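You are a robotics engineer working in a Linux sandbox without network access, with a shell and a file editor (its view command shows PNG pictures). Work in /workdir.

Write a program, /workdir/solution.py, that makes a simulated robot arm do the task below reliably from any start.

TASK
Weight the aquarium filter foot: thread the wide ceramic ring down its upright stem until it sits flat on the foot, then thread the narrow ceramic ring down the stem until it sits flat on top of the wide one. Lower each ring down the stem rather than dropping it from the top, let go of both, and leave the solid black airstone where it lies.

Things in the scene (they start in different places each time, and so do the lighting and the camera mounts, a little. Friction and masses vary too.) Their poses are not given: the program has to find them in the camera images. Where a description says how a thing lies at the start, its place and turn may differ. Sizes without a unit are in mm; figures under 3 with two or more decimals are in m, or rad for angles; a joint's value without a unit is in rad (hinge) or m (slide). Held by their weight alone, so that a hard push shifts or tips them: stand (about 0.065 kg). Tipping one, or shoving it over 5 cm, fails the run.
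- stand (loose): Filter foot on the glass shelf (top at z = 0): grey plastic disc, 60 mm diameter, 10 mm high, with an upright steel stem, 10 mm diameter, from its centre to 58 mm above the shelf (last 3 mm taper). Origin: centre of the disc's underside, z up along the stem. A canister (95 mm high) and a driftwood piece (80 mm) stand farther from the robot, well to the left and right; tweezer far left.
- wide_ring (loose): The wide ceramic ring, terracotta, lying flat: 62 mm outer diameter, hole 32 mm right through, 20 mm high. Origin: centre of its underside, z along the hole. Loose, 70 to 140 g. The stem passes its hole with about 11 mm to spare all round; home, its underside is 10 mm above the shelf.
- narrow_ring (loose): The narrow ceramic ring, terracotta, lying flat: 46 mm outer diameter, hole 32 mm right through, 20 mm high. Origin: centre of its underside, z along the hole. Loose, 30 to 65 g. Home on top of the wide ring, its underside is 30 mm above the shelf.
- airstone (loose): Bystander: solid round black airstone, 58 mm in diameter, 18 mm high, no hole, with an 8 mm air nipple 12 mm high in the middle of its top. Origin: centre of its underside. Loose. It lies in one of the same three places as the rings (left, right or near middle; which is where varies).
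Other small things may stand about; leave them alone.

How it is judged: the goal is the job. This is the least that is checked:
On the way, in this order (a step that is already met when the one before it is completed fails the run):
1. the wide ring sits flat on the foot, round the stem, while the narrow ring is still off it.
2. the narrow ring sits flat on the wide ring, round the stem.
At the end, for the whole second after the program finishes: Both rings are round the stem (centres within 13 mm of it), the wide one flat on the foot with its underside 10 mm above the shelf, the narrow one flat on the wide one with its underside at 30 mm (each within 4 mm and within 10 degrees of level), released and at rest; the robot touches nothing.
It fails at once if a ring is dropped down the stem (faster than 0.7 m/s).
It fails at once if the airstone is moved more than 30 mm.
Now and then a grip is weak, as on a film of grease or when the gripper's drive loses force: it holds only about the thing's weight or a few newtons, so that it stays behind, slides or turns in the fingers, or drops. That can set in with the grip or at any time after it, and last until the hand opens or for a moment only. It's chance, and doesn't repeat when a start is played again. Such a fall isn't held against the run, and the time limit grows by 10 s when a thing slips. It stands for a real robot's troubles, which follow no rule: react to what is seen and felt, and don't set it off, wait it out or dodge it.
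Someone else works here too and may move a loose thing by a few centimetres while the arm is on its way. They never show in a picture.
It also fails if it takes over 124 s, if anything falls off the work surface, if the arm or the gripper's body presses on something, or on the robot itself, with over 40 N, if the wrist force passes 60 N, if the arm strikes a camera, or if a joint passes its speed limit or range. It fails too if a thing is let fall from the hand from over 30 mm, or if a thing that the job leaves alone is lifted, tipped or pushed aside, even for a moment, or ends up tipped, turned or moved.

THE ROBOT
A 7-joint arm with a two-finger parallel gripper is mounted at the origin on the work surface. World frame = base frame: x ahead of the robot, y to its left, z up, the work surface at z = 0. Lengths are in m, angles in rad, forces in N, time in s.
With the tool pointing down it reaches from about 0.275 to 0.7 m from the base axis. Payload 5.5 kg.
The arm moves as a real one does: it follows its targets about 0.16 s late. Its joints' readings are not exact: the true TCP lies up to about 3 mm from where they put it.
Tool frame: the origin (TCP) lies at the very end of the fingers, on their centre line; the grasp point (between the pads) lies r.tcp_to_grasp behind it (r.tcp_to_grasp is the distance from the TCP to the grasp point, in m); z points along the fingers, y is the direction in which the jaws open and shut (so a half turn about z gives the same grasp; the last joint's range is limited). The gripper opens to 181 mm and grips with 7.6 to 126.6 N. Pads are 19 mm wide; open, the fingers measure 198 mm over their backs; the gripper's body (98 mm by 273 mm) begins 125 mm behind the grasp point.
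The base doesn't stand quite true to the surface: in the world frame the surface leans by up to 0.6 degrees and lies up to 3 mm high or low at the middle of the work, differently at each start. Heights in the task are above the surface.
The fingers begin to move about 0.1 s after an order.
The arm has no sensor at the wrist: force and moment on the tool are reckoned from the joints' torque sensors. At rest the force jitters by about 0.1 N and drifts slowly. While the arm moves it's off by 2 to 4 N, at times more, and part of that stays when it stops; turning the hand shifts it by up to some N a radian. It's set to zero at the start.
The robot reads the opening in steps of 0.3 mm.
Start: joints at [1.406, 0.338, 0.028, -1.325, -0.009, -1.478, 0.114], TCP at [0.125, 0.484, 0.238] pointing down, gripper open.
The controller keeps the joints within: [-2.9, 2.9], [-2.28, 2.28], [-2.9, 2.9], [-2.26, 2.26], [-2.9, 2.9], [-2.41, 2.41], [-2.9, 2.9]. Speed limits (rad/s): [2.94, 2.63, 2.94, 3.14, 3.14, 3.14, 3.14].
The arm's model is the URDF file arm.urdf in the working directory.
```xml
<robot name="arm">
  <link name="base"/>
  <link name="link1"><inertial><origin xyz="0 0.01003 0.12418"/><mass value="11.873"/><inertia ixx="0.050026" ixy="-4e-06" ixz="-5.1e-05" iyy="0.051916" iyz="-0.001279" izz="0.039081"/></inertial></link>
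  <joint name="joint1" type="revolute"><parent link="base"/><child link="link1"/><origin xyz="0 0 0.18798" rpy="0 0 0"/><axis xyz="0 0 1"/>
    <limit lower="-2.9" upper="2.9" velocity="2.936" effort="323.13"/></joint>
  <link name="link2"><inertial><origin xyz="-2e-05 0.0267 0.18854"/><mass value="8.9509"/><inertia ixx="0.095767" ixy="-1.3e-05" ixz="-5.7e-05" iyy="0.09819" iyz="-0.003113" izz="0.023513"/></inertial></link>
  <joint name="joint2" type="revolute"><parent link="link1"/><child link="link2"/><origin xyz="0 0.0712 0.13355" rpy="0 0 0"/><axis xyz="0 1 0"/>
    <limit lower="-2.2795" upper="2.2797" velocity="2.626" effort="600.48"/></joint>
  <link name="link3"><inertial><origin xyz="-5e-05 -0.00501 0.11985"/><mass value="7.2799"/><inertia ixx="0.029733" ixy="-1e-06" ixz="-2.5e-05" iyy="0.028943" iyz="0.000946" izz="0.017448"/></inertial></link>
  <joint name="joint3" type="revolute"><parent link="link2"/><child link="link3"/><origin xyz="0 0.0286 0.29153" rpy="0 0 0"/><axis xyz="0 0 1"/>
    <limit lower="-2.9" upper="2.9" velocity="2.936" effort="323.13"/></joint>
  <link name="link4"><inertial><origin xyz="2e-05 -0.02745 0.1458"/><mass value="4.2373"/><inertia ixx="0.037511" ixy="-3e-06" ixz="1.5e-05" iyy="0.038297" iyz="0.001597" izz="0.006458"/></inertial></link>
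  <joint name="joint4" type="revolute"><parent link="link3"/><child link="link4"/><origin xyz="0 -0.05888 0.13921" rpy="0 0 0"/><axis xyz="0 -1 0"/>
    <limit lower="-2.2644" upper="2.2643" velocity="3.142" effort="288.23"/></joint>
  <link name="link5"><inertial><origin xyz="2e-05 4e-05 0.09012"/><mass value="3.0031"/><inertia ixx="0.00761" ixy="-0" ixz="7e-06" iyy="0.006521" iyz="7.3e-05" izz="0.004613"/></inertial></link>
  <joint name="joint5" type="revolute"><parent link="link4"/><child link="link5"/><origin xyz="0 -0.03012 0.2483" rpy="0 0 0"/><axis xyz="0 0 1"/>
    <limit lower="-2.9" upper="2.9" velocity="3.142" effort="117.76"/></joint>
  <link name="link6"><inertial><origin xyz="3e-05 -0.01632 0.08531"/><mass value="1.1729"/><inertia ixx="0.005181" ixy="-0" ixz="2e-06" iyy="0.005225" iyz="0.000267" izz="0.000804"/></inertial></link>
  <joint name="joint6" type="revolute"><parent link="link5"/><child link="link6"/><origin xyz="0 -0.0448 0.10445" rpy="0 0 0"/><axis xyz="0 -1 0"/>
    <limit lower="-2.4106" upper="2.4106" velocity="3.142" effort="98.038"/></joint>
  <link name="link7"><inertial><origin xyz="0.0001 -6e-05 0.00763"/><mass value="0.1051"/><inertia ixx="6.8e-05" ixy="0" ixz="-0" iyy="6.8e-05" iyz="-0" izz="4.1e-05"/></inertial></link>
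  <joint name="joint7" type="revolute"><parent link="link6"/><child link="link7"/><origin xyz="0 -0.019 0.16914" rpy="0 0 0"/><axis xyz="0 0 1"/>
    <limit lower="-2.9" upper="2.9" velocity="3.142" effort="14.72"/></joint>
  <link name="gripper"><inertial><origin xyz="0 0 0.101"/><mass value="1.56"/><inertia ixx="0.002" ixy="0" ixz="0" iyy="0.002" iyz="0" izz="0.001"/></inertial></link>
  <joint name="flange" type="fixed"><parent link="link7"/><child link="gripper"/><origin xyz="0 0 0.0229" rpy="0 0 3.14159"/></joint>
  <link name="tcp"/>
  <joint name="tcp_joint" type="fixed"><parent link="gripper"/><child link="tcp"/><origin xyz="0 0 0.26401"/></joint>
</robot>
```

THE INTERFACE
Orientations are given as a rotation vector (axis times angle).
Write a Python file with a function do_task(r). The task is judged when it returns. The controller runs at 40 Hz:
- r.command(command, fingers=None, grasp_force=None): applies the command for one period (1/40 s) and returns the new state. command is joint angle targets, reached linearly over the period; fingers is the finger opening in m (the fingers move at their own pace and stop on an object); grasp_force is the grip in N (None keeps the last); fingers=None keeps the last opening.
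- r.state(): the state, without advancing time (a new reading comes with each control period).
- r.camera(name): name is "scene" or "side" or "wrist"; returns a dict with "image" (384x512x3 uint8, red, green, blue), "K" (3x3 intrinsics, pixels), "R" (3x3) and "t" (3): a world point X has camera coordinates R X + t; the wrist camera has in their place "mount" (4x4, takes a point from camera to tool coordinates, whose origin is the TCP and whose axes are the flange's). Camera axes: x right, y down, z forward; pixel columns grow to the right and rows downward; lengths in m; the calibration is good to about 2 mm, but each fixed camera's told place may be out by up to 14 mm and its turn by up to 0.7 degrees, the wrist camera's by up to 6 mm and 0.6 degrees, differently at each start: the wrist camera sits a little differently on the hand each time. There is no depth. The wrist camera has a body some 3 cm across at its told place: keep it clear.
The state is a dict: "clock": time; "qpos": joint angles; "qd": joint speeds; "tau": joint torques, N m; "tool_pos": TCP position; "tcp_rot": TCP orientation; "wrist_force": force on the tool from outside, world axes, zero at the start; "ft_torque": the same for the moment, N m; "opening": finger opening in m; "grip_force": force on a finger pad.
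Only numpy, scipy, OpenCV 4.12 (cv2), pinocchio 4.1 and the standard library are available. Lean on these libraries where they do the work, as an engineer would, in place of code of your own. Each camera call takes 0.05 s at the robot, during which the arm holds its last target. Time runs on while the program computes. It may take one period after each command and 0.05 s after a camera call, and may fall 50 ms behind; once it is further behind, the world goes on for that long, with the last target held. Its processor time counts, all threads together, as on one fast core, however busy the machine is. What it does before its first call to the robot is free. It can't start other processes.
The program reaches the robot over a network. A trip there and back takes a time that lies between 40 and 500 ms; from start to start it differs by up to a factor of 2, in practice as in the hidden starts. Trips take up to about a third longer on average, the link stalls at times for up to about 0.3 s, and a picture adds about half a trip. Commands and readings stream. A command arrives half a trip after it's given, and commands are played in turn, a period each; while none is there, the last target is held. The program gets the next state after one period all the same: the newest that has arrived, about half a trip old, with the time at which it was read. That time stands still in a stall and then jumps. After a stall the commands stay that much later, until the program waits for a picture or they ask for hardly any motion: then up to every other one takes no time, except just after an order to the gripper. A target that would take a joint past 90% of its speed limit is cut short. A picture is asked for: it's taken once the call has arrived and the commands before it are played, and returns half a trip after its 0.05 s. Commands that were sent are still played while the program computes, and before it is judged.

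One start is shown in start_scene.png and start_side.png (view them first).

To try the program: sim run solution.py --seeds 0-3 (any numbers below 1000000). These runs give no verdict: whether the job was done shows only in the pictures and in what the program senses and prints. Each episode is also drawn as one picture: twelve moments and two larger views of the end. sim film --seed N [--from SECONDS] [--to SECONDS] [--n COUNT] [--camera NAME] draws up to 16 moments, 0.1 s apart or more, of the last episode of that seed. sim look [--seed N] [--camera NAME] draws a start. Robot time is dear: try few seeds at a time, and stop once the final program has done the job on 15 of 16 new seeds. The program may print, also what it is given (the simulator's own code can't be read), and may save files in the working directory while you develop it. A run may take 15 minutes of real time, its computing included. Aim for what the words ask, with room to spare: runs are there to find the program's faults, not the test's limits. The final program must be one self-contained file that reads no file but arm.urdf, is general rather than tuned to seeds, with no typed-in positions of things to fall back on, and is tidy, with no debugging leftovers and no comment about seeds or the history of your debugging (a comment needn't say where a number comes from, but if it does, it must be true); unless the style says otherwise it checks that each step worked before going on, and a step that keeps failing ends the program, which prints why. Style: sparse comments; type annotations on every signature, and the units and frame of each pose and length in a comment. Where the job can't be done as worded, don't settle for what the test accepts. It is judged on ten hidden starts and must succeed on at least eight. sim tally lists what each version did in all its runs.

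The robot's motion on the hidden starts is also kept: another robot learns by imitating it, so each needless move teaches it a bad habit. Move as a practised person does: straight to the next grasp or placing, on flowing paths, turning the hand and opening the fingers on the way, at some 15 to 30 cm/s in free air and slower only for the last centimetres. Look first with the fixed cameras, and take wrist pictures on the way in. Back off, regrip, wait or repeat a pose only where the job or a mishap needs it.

View /workdir/start_scene.png

View /workdir/start_side.png

```bash
cd /workdir; ls -la; sim --help; cat arm.urdf | head -50; nproc; python3 -V; python3 -c "import matplotlib"
```

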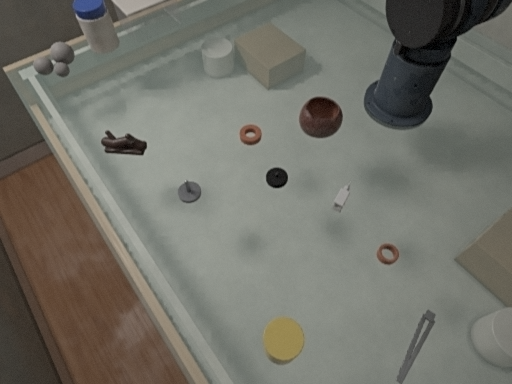

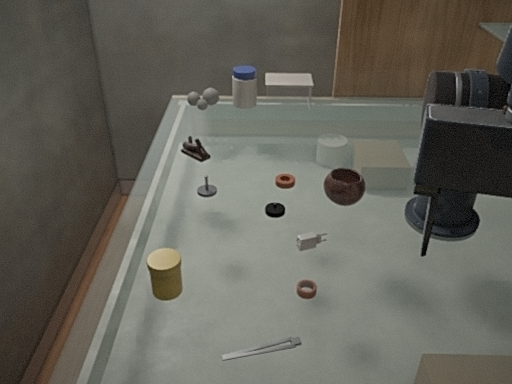

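```text
total 516
drwxr-xr-x  3 agent agent   4096 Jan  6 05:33 .
drwxr-xr-x 23 root  root    4096 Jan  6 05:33 ..
-rw-r--r--  1 agent agent   3493 Jan  1  1970 arm.urdf
drwxr-xr-x  2 agent agent   4096 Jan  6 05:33 pics
-rw-r--r--  1 agent agent 239529 Jan  1  1970 start_scene.png
-rw-r--r--  1 agent agent 266485 Jan  1  1970 start_side.png
usage: sim [-h] {run,look,film,tally} ...

positional arguments:
  {run,look,film,tally}

options:
  -h, --help            show this help message and exit
<robot name="arm">
  <link name="base"/>
  <link name="link1"><inertial><origin xyz="0 0.01003 0.12418"/><mass value="11.873"/><inertia ixx="0.050026" ixy="-4e-06" ixz="-5.1e-05" iyy="0.051916" iyz="-0.001279" izz="0.039081"/></inertial></link>
  <joint name="joint1" type="revolute"><parent link="base"/><child link="link1"/><origin xyz="0 0 0.18798" rpy="0 0 0"/><axis xyz="0 0 1"/>
    <limit lower="-2.9" upper="2.9" velocity="2.936" effort="323.13"/></joint>
  <link name="link2"><inertial><origin xyz="-2e-05 0.0267 0.18854"/><mass value="8.9509"/><inertia ixx="0.095767" ixy="-1.3e-05" ixz="-5.7e-05" iyy="0.09819" iyz="-0.003113" izz="0.023513"/></inertial></link>
  <joint name="joint2" type="revolute"><parent link="link1"/><child link="link2"/><origin xyz="0 0.0712 0.13355" rpy="0 0 0"/><axis xyz="0 1 0"/>
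    <limit lower="-2.2795" upper="2.2797" velocity="2.626" effort="600.48"/></joint>
  <link name="link3"><inertial><origin xyz="-5e-05 -0.00501 0.11985"/><mass value="7.2799"/><inertia ixx="0.029733" ixy="-1e-06" ixz="-2.5e-05" iyy="0.028943" iyz="0.000946" izz="0.017448"/></inertial></link>
  <joint name="joint3" type="revolute"><parent link="link2"/><child link="link3"/><origin xyz="0 0.0286 0.29153" rpy="0 0 0"/><axis xyz="0 0 1"/>
    <limit lower="-2.9" upper="2.9" velocity="2.936" effort="323.13"/></joint>
  <link name="link4"><inertial><origin xyz="2e-05 -0.02745 0.1458"/><mass value="4.2373"/><inertia ixx="0.037511" ixy="-3e-06" ixz="1.5e-05" iyy="0.038297" iyz="0.001597" izz="0.006458"/></inertial></link>
  <joint name="joint4" type="revolute"><parent link="link3"/><child link="link4"/><origin xyz="0 -0.05888 0.13921" rpy="0 0 0"/><axis xyz="0 -1 0"/>
    <limit lower="-2.2644" upper="2.2643" velocity="3.142" effort="288.23"/></joint>
  <link name="link5"><inertial><origin xyz="2e-05 4e-05 0.09012"/><mass value="3.0031"/><inertia ixx="0.00761" ixy="-0" ixz="7e-06" iyy="0.006521" iyz="7.3e-05" izz="0.004613"/></inertial></link>
  <joint name="joint5" type="revolute"><parent link="link4"/><child link="link5"/><origin xyz="0 -0.03012 0.2483" rpy="0 0 0"/><axis xyz="0 0 1"/>
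    <limit lower="-2.9" upper="2.9" velocity="3.142" effort="117.76"/></joint>
  <link name="link6"><inertial><origin xyz="3e-05 -0.01632 0.08531"/><mass value="1.1729"/><inertia ixx="0.005181" ixy="-0" ixz="2e-06" iyy="0.005225" iyz="0.000267" izz="0.000804"/></inertial></link>
  <joint name="joint6" type="revolute"><parent link="link5"/><child link="link6"/><origin xyz="0 -0.0448 0.10445" rpy="0 0 0"/><axis xyz="0 -1 0"/>
    <limit lower="-2.4106" upper="2.4106" velocity="3.142" effort="98.038"/></joint>
  <link name="link7"><inertial><origin xyz="0.0001 -6e-05 0.00763"/><mass value="0.1051"/><inertia ixx="6.8e-05" ixy="0" ixz="-0" iyy="6.8e-05" iyz="-0" izz="4.1e-05"/></inertial></link>
  <joint name="joint7" type="revolute"><parent link="link6"/><child link="link7"/><origin xyz="0 -0.019 0.16914" rpy="0 0 0"/><axis xyz="0 0 1"/>
    <limit lower="-2.9" upper="2.9" velocity="3.142" effort="14.72"/></joint>
  <link name="gripper"><inertial><origin xyz="0 0 0.101"/><mass value="1.56"/><inertia ixx="0.002" ixy="0" ixz="0" iyy="0.002" iyz="0" izz="0.001"/></inertial></link>
  <joint name="flange" type="fixed"><parent link="link7"/><child link="gripper"/><origin xyz="0 0 0.0229" rpy="0 0 3.14159"/></joint>
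  <link name="tcp"/>
  <joint name="tcp_joint" type="fixed"><parent link="gripper"/><child link="tcp"/><origin xyz="0 0 0.26401"/></joint>
</robot>4
Python 3.13.15
Traceback (most recent call last):
  File "<string>", line 1, in <module>
    import matplotlib
ModuleNotFoundError: No module named 'matplotlib'
```

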